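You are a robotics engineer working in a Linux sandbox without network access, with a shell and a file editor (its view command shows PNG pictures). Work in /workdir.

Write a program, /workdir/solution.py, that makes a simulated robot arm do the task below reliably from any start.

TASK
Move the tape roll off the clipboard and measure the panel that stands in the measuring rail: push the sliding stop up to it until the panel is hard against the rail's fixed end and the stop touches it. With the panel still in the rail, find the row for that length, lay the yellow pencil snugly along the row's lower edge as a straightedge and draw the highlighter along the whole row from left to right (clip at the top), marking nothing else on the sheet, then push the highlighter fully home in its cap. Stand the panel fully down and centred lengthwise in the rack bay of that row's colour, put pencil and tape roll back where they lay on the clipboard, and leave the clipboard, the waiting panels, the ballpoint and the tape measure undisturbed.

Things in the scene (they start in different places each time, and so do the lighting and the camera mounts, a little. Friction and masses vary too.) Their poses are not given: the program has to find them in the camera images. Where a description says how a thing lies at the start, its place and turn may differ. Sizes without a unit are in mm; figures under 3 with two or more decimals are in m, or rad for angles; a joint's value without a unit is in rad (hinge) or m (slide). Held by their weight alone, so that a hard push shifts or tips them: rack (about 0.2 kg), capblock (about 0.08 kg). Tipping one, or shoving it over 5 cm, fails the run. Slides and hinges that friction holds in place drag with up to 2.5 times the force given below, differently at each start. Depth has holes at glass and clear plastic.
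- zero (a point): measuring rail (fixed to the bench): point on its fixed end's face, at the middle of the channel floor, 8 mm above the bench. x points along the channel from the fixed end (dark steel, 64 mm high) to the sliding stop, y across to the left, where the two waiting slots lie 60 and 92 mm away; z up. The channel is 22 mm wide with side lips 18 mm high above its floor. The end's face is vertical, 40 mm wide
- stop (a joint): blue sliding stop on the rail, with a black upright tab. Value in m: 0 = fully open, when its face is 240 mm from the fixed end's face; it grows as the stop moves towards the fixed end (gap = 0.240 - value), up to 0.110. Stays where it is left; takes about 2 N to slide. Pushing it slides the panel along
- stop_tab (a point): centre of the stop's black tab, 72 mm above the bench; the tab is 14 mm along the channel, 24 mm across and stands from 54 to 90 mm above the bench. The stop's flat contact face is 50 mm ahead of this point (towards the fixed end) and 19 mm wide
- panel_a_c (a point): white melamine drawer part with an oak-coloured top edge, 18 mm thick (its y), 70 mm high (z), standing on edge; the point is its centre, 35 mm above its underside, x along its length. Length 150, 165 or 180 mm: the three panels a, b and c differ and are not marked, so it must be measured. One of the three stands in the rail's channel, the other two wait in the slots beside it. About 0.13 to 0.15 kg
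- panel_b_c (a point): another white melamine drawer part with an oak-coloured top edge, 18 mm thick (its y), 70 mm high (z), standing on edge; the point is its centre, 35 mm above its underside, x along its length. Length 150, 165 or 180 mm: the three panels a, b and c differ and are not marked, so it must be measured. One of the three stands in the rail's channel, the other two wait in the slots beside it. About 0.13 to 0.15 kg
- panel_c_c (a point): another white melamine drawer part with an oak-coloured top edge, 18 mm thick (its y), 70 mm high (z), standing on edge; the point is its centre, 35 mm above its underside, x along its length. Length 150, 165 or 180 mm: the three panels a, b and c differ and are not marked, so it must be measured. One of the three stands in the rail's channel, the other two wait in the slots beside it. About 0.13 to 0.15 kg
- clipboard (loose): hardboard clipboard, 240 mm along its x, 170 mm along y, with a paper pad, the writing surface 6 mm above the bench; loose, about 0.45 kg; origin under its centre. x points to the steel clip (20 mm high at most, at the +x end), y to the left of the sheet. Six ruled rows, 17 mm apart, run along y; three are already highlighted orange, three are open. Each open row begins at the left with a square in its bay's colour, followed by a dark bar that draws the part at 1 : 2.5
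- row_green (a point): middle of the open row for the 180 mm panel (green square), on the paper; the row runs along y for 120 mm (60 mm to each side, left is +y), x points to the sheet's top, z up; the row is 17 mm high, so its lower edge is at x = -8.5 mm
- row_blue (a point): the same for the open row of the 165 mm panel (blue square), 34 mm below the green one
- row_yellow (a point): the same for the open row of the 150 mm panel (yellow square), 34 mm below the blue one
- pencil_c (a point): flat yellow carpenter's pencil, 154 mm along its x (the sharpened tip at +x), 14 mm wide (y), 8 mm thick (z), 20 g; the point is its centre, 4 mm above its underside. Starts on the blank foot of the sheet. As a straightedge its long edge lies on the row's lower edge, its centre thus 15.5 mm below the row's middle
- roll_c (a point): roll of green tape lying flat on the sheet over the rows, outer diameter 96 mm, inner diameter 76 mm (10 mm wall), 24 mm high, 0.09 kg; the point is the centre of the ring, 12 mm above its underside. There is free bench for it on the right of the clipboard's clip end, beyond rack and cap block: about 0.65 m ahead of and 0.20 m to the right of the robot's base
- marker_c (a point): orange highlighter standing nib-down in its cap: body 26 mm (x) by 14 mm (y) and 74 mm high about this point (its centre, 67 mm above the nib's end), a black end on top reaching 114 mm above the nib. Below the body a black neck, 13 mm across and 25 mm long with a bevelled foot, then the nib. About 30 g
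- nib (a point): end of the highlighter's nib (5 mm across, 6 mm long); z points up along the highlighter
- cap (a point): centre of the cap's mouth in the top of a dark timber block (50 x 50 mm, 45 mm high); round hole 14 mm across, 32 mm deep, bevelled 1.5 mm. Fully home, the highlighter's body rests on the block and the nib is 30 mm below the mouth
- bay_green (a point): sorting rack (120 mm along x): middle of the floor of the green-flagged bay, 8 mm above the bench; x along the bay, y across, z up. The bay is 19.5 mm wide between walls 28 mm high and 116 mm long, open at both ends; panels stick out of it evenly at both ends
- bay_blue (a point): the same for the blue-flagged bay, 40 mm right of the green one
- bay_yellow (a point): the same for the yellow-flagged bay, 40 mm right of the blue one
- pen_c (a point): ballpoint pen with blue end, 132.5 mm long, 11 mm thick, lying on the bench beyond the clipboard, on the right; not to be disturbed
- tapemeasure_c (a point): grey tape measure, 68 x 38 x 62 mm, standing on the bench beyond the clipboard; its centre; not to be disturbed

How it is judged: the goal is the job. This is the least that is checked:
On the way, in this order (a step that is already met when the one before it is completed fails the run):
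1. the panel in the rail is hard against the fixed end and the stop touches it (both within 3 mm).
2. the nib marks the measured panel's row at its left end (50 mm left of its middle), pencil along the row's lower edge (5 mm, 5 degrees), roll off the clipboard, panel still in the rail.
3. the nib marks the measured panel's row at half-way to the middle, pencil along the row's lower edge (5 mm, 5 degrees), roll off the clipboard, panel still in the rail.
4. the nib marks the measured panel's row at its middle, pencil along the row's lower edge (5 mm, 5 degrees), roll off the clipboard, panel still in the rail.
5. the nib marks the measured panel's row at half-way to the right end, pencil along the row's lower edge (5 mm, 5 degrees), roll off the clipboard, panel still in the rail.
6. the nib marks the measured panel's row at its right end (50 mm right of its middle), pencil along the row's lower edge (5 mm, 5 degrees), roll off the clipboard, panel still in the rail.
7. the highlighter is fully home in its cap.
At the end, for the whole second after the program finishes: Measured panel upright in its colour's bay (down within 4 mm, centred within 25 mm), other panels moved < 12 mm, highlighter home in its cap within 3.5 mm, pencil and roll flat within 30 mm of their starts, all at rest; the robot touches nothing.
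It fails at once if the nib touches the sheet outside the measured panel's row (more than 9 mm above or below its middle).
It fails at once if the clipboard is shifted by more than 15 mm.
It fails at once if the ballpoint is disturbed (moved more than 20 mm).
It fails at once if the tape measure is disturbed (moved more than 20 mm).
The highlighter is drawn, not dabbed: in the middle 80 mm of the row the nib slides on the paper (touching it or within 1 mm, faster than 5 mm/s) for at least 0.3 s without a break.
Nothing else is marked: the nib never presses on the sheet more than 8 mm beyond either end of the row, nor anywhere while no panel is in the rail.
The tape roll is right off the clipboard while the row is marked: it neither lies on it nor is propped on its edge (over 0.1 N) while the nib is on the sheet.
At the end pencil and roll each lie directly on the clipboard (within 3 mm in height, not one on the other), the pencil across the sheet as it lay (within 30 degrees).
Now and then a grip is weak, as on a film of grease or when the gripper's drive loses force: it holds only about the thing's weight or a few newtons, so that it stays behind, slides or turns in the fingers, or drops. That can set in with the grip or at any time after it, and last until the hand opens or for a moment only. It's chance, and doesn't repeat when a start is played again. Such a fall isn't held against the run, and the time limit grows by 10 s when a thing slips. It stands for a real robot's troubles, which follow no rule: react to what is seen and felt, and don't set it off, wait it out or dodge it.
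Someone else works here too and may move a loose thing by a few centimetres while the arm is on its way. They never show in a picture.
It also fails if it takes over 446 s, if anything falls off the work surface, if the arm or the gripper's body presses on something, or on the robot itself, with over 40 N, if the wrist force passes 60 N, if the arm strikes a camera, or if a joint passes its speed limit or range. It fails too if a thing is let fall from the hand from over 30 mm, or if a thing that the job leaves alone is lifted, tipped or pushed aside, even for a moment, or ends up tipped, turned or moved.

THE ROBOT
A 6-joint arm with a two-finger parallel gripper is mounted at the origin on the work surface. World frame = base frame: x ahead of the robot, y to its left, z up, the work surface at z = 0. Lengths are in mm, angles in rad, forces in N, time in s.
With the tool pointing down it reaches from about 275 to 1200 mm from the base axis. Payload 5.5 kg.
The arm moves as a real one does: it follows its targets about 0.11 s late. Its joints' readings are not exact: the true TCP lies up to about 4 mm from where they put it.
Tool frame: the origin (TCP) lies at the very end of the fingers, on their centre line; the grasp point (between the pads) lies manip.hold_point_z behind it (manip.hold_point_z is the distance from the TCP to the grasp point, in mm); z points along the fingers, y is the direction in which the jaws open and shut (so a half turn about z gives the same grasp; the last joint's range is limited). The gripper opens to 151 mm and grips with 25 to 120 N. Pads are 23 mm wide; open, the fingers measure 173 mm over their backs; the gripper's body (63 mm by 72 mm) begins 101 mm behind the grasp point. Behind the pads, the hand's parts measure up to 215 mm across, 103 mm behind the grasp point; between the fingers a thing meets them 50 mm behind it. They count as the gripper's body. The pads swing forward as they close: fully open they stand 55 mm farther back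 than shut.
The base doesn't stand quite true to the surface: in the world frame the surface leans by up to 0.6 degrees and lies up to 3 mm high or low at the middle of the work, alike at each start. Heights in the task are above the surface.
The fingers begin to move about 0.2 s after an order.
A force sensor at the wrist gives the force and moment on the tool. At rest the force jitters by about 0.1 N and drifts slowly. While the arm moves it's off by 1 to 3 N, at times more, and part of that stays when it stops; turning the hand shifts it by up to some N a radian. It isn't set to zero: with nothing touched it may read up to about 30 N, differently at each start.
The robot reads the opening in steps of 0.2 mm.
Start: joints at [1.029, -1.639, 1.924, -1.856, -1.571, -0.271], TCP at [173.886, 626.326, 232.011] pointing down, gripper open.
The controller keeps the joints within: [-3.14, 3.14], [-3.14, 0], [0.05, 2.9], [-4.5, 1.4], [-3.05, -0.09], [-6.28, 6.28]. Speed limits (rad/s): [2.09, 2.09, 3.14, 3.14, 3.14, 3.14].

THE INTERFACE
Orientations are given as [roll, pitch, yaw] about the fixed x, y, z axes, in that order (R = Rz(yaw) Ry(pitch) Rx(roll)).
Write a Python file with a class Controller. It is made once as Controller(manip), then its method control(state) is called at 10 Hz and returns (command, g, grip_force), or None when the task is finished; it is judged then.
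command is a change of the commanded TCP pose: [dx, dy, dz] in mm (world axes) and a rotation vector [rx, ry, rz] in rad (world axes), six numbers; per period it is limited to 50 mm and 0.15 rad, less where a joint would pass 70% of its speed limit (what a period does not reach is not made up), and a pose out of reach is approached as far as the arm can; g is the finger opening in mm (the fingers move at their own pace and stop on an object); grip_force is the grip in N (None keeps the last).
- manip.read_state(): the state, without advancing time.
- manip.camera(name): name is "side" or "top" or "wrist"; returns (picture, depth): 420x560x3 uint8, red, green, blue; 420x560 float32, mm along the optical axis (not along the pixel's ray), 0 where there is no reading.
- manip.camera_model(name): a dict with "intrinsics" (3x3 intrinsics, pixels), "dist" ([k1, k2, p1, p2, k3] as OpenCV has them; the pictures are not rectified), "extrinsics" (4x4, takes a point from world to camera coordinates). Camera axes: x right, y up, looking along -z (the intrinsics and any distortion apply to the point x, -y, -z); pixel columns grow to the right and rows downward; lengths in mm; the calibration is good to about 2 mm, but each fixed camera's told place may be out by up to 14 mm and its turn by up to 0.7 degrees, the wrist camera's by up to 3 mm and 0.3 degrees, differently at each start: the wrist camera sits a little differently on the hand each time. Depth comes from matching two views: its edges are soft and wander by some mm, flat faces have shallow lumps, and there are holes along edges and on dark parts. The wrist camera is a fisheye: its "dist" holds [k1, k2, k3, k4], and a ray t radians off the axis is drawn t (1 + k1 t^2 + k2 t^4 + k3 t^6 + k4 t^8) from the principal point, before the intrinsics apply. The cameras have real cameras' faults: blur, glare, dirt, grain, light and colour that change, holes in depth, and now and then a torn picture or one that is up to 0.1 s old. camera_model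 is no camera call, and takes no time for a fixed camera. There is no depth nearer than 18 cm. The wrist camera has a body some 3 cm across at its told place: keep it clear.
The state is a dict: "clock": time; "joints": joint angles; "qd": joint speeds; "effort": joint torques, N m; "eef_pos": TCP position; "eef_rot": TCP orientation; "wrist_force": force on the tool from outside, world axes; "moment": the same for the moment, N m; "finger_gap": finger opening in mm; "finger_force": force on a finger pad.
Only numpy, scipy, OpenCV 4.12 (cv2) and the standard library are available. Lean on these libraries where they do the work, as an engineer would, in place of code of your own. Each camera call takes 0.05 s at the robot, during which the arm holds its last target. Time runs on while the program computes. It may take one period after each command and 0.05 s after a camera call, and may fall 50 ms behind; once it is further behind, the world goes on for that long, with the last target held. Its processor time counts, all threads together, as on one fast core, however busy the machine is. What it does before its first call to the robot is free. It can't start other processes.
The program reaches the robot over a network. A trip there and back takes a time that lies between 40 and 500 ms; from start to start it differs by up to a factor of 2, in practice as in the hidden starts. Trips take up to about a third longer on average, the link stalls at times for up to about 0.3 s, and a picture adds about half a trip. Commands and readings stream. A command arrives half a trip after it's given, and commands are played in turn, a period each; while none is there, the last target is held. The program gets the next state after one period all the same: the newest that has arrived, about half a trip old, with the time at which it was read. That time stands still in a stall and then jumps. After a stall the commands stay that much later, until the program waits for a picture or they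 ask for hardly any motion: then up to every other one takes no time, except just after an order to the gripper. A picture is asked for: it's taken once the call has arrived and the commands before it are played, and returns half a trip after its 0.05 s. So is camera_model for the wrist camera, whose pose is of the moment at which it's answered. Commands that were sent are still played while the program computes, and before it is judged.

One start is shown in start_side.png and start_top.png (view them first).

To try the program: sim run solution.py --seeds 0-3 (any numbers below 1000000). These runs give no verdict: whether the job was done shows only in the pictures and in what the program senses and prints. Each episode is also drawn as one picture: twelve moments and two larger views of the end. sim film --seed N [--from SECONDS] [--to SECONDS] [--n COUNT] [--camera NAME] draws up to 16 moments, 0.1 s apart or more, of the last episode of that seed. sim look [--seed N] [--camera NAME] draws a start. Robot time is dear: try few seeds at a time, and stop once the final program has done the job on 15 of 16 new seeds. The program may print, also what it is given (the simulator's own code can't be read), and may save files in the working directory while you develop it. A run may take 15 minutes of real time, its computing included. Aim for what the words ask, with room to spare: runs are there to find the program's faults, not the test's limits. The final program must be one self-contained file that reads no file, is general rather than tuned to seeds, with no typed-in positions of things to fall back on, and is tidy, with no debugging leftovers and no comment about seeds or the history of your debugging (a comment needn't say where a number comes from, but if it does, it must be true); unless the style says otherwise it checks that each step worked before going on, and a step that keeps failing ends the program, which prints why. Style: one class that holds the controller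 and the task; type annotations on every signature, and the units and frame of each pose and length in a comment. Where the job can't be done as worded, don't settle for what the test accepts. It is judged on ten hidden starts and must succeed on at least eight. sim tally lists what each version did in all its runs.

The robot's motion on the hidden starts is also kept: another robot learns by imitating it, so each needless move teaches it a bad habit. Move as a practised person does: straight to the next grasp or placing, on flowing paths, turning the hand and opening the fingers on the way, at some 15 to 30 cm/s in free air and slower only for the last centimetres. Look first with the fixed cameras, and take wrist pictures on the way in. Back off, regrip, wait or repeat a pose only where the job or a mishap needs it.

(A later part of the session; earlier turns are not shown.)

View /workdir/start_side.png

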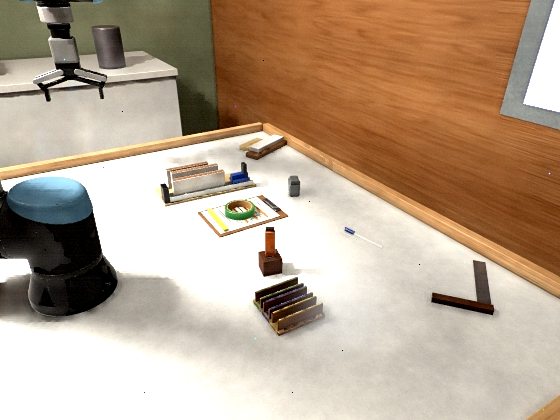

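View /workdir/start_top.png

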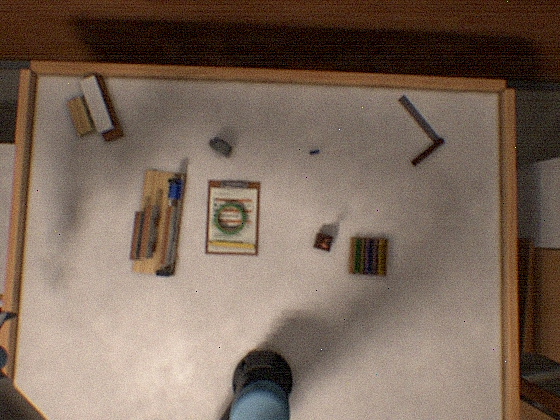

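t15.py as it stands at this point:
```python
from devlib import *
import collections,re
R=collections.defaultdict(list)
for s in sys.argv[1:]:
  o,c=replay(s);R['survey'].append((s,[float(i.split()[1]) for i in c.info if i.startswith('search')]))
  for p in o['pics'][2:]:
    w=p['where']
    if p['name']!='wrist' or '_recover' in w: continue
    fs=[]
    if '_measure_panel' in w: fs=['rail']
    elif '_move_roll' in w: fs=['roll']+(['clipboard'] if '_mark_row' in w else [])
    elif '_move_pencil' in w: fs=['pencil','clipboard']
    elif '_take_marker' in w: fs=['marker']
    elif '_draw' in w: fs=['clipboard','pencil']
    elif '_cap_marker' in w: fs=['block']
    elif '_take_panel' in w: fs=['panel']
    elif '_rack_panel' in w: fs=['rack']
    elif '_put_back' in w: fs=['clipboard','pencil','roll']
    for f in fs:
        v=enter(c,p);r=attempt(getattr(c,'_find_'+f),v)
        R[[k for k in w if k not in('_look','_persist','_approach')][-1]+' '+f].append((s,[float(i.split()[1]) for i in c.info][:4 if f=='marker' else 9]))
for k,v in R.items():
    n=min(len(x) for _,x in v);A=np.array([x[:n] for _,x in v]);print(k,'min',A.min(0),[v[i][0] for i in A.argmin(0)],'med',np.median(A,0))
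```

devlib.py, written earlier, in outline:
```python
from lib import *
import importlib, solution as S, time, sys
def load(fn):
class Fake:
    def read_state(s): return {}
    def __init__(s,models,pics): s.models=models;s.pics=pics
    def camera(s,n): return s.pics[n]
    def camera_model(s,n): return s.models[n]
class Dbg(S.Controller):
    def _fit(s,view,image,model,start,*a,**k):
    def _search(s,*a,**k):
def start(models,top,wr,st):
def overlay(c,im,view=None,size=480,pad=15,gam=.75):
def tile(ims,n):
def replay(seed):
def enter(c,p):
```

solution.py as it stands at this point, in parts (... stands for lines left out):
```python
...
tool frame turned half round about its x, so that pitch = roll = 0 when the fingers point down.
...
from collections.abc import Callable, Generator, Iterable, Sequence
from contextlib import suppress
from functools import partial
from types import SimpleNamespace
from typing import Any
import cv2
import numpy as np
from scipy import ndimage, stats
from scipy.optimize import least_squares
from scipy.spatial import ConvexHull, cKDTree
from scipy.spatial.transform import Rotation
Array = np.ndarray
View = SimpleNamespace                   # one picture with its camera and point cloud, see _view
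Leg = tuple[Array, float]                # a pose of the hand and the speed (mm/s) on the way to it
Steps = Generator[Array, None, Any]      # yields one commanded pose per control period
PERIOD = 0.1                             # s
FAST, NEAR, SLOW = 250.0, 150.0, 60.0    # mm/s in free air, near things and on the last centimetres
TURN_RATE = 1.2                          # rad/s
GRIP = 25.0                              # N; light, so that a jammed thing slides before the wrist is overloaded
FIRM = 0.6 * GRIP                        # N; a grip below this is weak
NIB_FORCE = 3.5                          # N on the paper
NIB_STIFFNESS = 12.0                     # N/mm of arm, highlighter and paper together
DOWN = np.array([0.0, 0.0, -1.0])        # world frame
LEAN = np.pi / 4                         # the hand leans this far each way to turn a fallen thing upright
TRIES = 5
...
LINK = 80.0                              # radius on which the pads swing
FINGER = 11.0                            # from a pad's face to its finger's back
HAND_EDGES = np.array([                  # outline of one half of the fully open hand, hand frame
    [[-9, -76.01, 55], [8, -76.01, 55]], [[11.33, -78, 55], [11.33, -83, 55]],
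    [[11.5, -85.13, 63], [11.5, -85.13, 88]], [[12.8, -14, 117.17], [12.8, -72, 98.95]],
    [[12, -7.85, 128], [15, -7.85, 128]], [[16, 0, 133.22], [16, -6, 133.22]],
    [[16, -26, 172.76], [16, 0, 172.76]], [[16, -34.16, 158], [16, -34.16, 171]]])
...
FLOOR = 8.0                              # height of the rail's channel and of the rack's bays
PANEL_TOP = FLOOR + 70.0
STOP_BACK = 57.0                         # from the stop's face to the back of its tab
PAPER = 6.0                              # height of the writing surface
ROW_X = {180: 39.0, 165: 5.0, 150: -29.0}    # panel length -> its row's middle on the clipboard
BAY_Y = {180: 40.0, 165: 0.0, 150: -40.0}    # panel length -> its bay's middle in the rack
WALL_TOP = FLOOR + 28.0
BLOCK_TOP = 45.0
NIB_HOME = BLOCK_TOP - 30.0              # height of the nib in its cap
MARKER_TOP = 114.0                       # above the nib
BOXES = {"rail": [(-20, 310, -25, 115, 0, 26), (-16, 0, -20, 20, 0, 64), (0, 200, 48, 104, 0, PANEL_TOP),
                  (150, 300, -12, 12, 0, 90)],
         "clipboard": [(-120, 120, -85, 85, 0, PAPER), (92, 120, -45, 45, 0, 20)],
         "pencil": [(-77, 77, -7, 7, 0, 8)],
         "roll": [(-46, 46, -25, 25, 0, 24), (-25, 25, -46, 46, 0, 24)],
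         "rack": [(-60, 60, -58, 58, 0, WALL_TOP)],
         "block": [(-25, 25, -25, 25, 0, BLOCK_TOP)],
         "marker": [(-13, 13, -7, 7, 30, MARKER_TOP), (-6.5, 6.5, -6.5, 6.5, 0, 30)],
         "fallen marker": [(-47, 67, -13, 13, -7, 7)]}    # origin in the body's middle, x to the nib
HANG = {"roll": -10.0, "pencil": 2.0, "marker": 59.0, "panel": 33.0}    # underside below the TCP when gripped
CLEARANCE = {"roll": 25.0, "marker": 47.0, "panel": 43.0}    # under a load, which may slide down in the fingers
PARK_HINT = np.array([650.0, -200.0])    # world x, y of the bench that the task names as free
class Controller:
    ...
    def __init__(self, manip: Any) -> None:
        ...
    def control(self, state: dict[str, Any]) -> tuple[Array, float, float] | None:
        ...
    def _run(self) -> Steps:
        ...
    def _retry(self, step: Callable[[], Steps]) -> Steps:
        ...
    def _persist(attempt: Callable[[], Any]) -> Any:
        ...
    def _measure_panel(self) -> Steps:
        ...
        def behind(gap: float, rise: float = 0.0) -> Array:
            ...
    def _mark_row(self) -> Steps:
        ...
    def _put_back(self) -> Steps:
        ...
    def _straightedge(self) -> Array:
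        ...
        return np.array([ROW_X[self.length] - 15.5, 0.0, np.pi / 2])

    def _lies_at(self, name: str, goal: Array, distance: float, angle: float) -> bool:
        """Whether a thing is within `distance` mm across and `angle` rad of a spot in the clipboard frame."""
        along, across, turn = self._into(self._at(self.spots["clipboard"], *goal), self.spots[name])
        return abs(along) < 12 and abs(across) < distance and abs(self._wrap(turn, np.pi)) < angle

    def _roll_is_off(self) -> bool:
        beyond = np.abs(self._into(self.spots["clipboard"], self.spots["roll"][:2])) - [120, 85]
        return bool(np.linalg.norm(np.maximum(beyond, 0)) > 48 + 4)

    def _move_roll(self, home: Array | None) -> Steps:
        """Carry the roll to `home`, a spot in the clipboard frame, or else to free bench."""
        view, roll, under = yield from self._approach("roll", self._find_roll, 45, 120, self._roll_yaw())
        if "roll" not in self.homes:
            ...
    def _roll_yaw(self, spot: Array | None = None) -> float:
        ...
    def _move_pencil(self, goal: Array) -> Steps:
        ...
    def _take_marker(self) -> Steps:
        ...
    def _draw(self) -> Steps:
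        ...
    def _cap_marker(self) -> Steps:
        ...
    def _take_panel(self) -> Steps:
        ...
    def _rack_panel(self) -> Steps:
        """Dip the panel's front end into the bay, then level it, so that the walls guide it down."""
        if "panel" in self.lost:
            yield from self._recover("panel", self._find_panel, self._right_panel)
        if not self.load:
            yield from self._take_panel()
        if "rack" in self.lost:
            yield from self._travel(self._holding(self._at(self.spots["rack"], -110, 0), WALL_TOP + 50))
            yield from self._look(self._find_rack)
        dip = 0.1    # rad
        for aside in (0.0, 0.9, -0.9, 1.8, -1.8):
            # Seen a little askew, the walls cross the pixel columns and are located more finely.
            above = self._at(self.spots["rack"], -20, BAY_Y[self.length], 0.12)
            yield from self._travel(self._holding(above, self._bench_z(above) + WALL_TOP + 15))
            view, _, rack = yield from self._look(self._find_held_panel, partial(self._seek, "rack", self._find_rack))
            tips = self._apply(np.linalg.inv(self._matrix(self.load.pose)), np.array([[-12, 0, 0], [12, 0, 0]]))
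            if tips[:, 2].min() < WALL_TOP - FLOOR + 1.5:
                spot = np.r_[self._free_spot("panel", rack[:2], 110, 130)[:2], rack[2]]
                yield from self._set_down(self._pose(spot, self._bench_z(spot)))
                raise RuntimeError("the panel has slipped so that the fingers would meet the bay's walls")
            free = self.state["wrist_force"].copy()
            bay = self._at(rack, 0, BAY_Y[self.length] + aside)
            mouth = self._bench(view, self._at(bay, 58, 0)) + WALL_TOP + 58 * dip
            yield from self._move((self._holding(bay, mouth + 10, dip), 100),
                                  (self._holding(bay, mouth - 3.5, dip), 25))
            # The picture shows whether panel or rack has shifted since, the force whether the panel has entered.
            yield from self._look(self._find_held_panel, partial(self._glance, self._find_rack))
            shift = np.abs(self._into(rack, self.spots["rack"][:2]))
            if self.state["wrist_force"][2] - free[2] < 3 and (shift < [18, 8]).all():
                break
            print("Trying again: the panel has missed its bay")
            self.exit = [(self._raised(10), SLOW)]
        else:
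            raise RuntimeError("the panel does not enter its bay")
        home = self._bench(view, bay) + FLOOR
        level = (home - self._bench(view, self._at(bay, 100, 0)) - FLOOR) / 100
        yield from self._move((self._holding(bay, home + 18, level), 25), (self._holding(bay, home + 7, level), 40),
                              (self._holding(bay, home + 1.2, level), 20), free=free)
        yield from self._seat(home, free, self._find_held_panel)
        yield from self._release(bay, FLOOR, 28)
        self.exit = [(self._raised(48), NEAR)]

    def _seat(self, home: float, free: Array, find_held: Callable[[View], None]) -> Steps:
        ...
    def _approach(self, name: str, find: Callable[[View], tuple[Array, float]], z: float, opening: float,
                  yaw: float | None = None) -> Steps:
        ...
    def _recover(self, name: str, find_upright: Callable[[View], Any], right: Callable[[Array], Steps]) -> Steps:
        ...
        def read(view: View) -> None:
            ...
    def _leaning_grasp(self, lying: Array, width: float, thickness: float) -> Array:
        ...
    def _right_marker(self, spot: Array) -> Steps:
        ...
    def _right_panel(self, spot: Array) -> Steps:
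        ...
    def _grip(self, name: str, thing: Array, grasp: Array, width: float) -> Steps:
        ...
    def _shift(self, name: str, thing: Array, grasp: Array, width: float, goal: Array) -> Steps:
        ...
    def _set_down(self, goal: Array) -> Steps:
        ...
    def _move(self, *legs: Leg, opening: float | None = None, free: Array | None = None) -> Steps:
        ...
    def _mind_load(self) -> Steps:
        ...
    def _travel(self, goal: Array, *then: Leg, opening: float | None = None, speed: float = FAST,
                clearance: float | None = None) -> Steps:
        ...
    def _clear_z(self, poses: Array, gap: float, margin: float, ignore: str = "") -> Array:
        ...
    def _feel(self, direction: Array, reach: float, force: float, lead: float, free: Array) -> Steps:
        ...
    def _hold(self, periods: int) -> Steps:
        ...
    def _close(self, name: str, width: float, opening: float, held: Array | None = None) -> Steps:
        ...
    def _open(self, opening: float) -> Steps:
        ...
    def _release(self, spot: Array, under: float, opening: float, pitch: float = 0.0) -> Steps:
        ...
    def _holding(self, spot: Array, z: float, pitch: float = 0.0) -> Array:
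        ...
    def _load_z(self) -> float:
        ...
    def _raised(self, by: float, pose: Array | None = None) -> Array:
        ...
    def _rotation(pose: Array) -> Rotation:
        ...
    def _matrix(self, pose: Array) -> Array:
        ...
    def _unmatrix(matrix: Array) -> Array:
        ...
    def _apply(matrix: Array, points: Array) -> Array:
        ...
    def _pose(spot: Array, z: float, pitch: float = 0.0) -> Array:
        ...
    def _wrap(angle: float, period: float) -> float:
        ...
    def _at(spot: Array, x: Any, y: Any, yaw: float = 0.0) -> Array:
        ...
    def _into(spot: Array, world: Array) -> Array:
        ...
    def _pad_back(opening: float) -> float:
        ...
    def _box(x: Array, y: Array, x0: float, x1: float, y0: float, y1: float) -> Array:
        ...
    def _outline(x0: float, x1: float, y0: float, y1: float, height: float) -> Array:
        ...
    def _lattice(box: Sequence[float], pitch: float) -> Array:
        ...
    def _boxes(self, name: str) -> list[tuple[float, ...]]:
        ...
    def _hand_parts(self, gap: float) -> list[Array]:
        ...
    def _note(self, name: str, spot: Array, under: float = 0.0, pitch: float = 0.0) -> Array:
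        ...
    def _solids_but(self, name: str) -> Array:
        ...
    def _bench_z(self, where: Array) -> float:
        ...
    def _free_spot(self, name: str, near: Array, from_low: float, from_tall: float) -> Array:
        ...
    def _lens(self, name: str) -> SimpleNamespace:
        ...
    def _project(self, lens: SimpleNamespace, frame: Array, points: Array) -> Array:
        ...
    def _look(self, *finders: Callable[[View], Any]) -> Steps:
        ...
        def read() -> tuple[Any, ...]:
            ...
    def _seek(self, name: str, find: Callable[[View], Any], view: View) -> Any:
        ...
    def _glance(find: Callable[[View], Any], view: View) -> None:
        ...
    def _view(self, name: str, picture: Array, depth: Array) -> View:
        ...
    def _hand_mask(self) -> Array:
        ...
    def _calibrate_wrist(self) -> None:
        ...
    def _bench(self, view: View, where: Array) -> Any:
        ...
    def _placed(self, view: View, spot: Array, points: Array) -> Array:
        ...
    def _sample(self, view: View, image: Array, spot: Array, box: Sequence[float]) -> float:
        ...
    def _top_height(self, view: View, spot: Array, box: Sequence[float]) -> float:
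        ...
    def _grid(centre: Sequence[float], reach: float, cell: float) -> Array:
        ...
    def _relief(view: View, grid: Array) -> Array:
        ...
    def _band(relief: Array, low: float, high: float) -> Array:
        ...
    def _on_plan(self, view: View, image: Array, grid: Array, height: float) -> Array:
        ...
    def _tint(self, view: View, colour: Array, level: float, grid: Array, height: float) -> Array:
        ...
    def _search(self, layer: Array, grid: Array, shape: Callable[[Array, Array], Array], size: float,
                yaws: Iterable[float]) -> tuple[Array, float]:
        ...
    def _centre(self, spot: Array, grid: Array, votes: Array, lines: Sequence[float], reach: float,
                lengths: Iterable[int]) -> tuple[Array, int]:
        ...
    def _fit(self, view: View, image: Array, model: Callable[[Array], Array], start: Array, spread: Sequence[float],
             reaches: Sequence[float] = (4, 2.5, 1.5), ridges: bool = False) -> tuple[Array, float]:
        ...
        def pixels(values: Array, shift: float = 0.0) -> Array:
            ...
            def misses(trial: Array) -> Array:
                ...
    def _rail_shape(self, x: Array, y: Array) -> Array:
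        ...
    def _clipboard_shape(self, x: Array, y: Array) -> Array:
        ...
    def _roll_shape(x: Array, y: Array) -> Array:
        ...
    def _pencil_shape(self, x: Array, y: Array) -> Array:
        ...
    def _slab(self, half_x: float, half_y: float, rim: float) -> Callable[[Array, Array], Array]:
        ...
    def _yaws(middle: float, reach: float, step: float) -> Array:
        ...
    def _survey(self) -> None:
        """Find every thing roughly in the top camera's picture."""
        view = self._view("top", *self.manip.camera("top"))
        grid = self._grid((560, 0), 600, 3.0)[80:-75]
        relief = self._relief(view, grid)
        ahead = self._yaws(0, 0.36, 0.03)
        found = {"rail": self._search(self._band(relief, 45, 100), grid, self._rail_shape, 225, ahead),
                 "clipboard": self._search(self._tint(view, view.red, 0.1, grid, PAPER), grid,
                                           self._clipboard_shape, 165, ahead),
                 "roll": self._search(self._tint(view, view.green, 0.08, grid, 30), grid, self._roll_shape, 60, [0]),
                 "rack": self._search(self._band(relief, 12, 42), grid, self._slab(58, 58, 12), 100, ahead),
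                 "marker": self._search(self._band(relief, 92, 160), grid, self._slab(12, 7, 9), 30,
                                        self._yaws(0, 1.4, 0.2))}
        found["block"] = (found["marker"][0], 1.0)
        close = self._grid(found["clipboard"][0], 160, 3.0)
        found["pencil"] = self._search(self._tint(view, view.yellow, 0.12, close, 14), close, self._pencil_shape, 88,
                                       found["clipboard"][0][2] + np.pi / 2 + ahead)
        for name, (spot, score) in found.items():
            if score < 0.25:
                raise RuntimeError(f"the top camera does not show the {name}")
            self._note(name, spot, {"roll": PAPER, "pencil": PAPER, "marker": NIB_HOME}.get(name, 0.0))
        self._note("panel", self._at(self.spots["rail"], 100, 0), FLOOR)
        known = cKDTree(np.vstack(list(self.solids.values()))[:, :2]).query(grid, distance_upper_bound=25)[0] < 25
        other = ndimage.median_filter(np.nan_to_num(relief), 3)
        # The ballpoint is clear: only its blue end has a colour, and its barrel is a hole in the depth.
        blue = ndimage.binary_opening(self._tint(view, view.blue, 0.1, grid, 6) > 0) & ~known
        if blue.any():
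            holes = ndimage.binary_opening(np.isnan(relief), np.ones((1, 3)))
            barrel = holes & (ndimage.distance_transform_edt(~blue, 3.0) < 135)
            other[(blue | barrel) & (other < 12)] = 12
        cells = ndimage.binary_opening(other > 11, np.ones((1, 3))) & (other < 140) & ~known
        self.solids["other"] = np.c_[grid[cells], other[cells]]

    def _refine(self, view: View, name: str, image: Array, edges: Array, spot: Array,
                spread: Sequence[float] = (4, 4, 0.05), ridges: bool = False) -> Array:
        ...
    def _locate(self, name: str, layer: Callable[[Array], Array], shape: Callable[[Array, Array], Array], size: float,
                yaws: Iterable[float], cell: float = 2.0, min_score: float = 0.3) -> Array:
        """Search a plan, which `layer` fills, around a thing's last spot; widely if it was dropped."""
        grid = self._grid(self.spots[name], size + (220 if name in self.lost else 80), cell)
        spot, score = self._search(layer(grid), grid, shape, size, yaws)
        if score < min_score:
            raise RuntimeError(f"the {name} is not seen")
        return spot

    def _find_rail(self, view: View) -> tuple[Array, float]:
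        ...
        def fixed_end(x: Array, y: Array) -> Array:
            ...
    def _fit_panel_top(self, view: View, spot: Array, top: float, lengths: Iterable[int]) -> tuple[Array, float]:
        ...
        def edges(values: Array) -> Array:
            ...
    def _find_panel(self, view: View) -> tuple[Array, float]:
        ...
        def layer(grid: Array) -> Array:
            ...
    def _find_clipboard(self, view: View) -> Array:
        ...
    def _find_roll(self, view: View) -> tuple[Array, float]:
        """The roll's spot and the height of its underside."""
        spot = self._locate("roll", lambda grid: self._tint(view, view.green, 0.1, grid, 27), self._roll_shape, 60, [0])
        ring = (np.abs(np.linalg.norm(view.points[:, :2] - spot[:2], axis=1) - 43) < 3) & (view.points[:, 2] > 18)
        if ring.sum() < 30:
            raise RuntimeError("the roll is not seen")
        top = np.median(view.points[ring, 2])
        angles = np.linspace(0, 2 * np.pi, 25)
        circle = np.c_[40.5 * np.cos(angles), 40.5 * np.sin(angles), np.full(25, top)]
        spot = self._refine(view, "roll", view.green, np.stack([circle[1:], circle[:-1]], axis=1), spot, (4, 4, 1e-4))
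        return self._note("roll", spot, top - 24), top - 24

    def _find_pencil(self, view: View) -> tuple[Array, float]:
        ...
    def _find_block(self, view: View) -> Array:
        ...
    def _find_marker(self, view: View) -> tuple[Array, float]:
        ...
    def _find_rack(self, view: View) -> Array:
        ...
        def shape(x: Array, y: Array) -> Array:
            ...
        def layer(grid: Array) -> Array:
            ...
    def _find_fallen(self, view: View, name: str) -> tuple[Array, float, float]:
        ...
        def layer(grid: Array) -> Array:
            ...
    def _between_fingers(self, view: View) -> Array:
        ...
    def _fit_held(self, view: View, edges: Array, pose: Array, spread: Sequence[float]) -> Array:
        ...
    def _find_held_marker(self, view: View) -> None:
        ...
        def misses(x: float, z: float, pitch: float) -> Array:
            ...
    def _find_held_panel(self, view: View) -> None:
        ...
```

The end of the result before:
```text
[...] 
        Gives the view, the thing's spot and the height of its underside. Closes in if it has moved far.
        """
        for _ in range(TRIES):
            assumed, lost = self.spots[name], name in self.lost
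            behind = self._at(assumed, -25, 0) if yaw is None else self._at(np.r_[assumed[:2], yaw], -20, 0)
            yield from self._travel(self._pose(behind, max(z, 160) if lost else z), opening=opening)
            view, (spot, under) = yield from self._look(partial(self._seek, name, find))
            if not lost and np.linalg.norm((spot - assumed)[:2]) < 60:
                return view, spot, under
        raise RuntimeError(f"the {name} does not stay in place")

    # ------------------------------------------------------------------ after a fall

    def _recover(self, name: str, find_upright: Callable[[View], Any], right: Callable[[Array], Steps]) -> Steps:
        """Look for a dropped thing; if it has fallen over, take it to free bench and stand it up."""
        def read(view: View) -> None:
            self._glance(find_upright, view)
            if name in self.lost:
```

```bash
cd /workdir && python3 t15.py 0 1 2 3 4 5 6 7 8 20 21 22 23 24 25 26 27 28 29 30 31 32; cat > t21.py <<'E'
from devlib import *
import glob
for f in ['d/e_%d.pk'%k for k in [0,1,2,3,4,5,6,7,8,9,20,21,22,23,24,25,26,27,28,29,30,31,32]]:
    o=load(f);top=[p for p in o['pics'] if p['name']=='top'][0];c=Dbg(Fake(o['models'],{}));c.info=[]
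    v=c._view('top',top['im'],top['d']);grid=c._grid((560,0),600,3.0)[80:-75];out=[]
    for lv in (0.08,0.05,0.035):
        L=c._tint(v,v.green,lv,grid,30);r=c._search(L,grid,c._roll_shape,60,[0]);L2=np.where(np.linalg.norm(grid-r[0][:2],axis=2)<70,-1,L)
        out.append((round(r[1],2),round(c._search(L2,grid,c._roll_shape,60,[0])[1],2)))
    print(f,out)
E
python3 t21.py
```

```text
survey min [0.92 0.55 0.32 0.56 0.67 0.41] ['4', '5', '23', '27', '0', '29'] med [0.94  0.66  0.685 0.665 0.76  0.64 ]
_measure_panel rail min [0.66 0.71 0.8  0.67 1.  ] ['32', '2', '5', '6', '0'] med [0.75 0.73 0.98 1.28 1.  ]
_move_roll roll min [0.46 0.79] ['28', '28'] med [0.775 1.   ]
_move_roll clipboard min [0.37 0.7 ] ['28', '3'] med [0.53  0.885]
_move_pencil pencil min [0.42 0.55 0.9 ] ['28', '31', '28'] med [0.83 0.77 1.  ]
_move_pencil clipboard min [0.44 0.76] ['28', '3'] med [0.59 0.88]
_take_marker marker min [0.57 0.8  0.6  0.58] ['20', '3', '2', '4'] med [0.62  0.895 0.68  0.69 ]
_draw clipboard min [0.43 0.81] ['3', '29'] med [0.53 0.91]
_draw pencil min [0.43 0.47 0.96] ['28', '2', '6'] med [0.82 0.78 1.  ]
_cap_marker block min [0.62 0.89] ['21', '28'] med [0.68 1.  ]
_take_panel panel min [0.6  0.58] ['3', '21'] med [0.61 0.98]
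_rack_panel rack min [0.11] ['31'] med [0.35]
_put_back clipboard min [0.46 0.8 ] ['2', '29'] med [0.63 0.89]
_put_back pencil min [0.4 0.4 0.9] ['6', '1', '20'] med [0.68 0.68 1.  ]
_put_back roll min [0.6  0.96] ['3', '31'] med [0.78 1.  ]
_seat block min [0.38 0.  ] ['23', '23'] med [0.39 0.  ]
d/e_0.pk [(0.69, 0.11), (0.72, 0.12), (0.72, 0.12)]
d/e_1.pk [(0.71, 0.03), (0.69, 0.04), (0.65, 0.05)]
d/e_2.pk [(0.65, 0.03), (0.6, 0.04), (0.55, 0.05)]
d/e_3.pk [(0.75, 0.09), (0.75, 0.1), (0.72, 0.1)]
d/e_4.pk [(0.68, 0.08), (0.67, 0.1), (0.64, 0.11)]
d/e_5.pk [(0.7, 0.03), (0.72, 0.03), (0.72, 0.03)]
d/e_6.pk [(0.72, 0.11), (0.69, 0.11), (0.66, 0.11)]
d/e_7.pk [(0.69, 0.1), (0.66, 0.1), (0.63, 0.11)]
d/e_8.pk [(0.73, 0.04), (0.69, 0.06), (0.65, 0.08)]
d/e_9.pk [(0.71, 0.1), (0.71, 0.11), (0.7, 0.12)]
d/e_20.pk [(0.73, 0.1), (0.72, 0.11), (0.69, 0.11)]
d/e_21.pk [(0.66, 0.03), (0.72, 0.05), (0.71, 0.07)]
d/e_22.pk [(0.72, 0.12), (0.7, 0.12), (0.68, 0.12)]
d/e_23.pk [(0.32, 0.03), (0.5, 0.04), (0.59, 0.06)]
d/e_24.pk [(0.68, 0.06), (0.64, 0.08), (0.59, 0.09)]
d/e_25.pk [(0.68, 0.04), (0.68, 0.07), (0.65, 0.08)]
d/e_26.pk [(0.7, 0.11), (0.69, 0.1), (0.66, 0.1)]
d/e_27.pk [(0.54, 0.1), (0.67, 0.11), (0.7, 0.11)]
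d/e_28.pk [(0.69, 0.05), (0.72, 0.07), (0.71, 0.08)]
d/e_29.pk [(0.65, 0.04), (0.61, 0.06), (0.56, 0.09)]
d/e_30.pk [(0.68, 0.03), (0.69, 0.03), (0.67, 0.04)]
d/e_31.pk [(0.62, 0.13), (0.7, 0.13), (0.72, 0.12)]
d/e_32.pk [(0.6, 0.03), (0.72, 0.04), (0.72, 0.05)]
```

```bash
cd /workdir && python3 - <<'E'
exec(open('ed.py').read())
rep("view.green, 0.08, grid, 30)","view.green, 0.05, grid, 30)")
rep("view.green, 0.1, grid, 27)","view.green, 0.07, grid, 27)")
rep("min_score: float = 0.3","min_score: float = 0.25")
rep('''    def _roll_is_off(self) -> bool:
''','''    def _roll_is_off(self) -> bool:
        """Whether the roll's rim lies at least 4 mm clear of the clipboard."""
''')
rep('''            tips = self._apply(np.linalg.inv(self._matrix(self.load.pose)), np.array''','''            # The corners of the fingertips, in the panel's frame, have to stay above the walls.
            tips = self._apply(np.linalg.inv(self._matrix(self.load.pose)), np.array''')
done()
E
pyflakes solution.py; awk 'length>120{print NR": "$0}' solution.py; python3 t15.py 0 1 2 3 4 5 6 7 8 20 21 22 23 24 25 26 27 28 29 30 31 32; python3 - <<'E'
import ast
t=ast.parse(open('/workdir/solution.py').read())
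for n in ast.walk(t):
    if isinstance(n,ast.FunctionDef):
        a=n.args;miss=[x.arg for x in a.args+a.kwonlyargs+[v for v in (a.vararg,a.kwarg) if v] if x.annotation is None and x.arg!='self']
        if miss or n.returns is None: print('unannotated',n.name,miss)
src=open('/workdir/solution.py').read()
print([n.name for n in ast.walk(t) if isinstance(n,ast.FunctionDef) and src.count(n.name)<2])
E
grep -n -i -e seed -e debug -e "open(" solution.py | grep -v _open
```

```text
1113:         spot = self._locate("roll", lambda grid: self._tint(view, view.green, 0.07, grid, 27), self._roll_shape, 60, [0])
survey min [0.92 0.55 0.5  0.56 0.67 0.41] ['4', '5', '23', '27', '0', '29'] med [0.94  0.66  0.69  0.665 0.76  0.64 ]
_measure_panel rail min [0.66 0.71 0.8  0.67 1.  ] ['32', '2', '5', '6', '0'] med [0.75 0.73 0.98 1.28 1.  ]
_move_roll roll min [0.55 0.79] ['28', '28'] med [0.8 1. ]
_move_roll clipboard min [0.37 0.7 ] ['28', '3'] med [0.53  0.885]
_move_pencil pencil min [0.42 0.55 0.9 ] ['28', '31', '28'] med [0.83 0.77 1.  ]
_move_pencil clipboard min [0.44 0.76] ['28', '3'] med [0.59 0.88]
_take_marker marker min [0.57 0.8  0.6  0.58] ['20', '3', '2', '4'] med [0.62  0.895 0.68  0.69 ]
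_draw clipboard min [0.43 0.81] ['3', '29'] med [0.53 0.91]
_draw pencil min [0.43 0.47 0.96] ['28', '2', '6'] med [0.82 0.78 1.  ]
_cap_marker block min [0.62 0.89] ['21', '28'] med [0.68 1.  ]
_take_panel panel min [0.6  0.58] ['3', '21'] med [0.61 0.98]
_rack_panel rack min [0.11] ['31'] med [0.35]
_put_back clipboard min [0.46 0.8 ] ['2', '29'] med [0.63 0.89]
_put_back pencil min [0.4 0.4 0.9] ['6', '1', '20'] med [0.68 0.68 1.  ]
_put_back roll min [0.6  0.96] ['3', '31'] med [0.8 1. ]
_seat block min [0.38 0.  ] ['23', '23'] med [0.39 0.  ]
['__init__']
```

```bash
cd /workdir && python3 - <<'E'
exec(open('ed.py').read())
rep('grid, 27), self._roll_shape, 60, [0])','grid, 27),\n                            self._roll_shape, 60, [0])')
done()
E
cat > t22.py <<'E'
from devlib import *
R=[]
for s in [0,1,2,3,4,5,6,7,8,9,20,21,22,24,25,26,27,28,29,30,31,32]:
    o,c=replay(s)
    for p in o['pics']:
        if '_take_panel' in p['where']:
            v=enter(c,p);r=attempt(c._find_panel,v);sh=float(c.info[-1].split()[1]);im=overlay(c,p['im'],v,640);cv2.putText(im,f'{s} {c.info[-1]}',(2,14),0,.5,(255,0,0));R.append((sh,s,im))
R.sort(key=lambda r:r[0]);print([(a,b) for a,b,_ in R]);save('v.png',tile([r[2] for r in R[:3]],3))
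E
python3 t22.py
```

View /workdir/v.png

```text
[(0.58, 21), (0.61, 5), (0.68, 32), (0.9, 9), (0.9, 27), (0.93, 5), (0.93, 25), (0.94, 29), (0.95, 1), (0.95, 24), (0.97, 6), (0.97, 31), (0.98, 8), (0.98, 26), (0.98, 28), (0.99, 0), (0.99, 2), (0.99, 3), (0.99, 4), (0.99, 6), (0.99, 20), (0.99, 22), (1.0, 7), (1.0, 7), (1.0, 30)]
```

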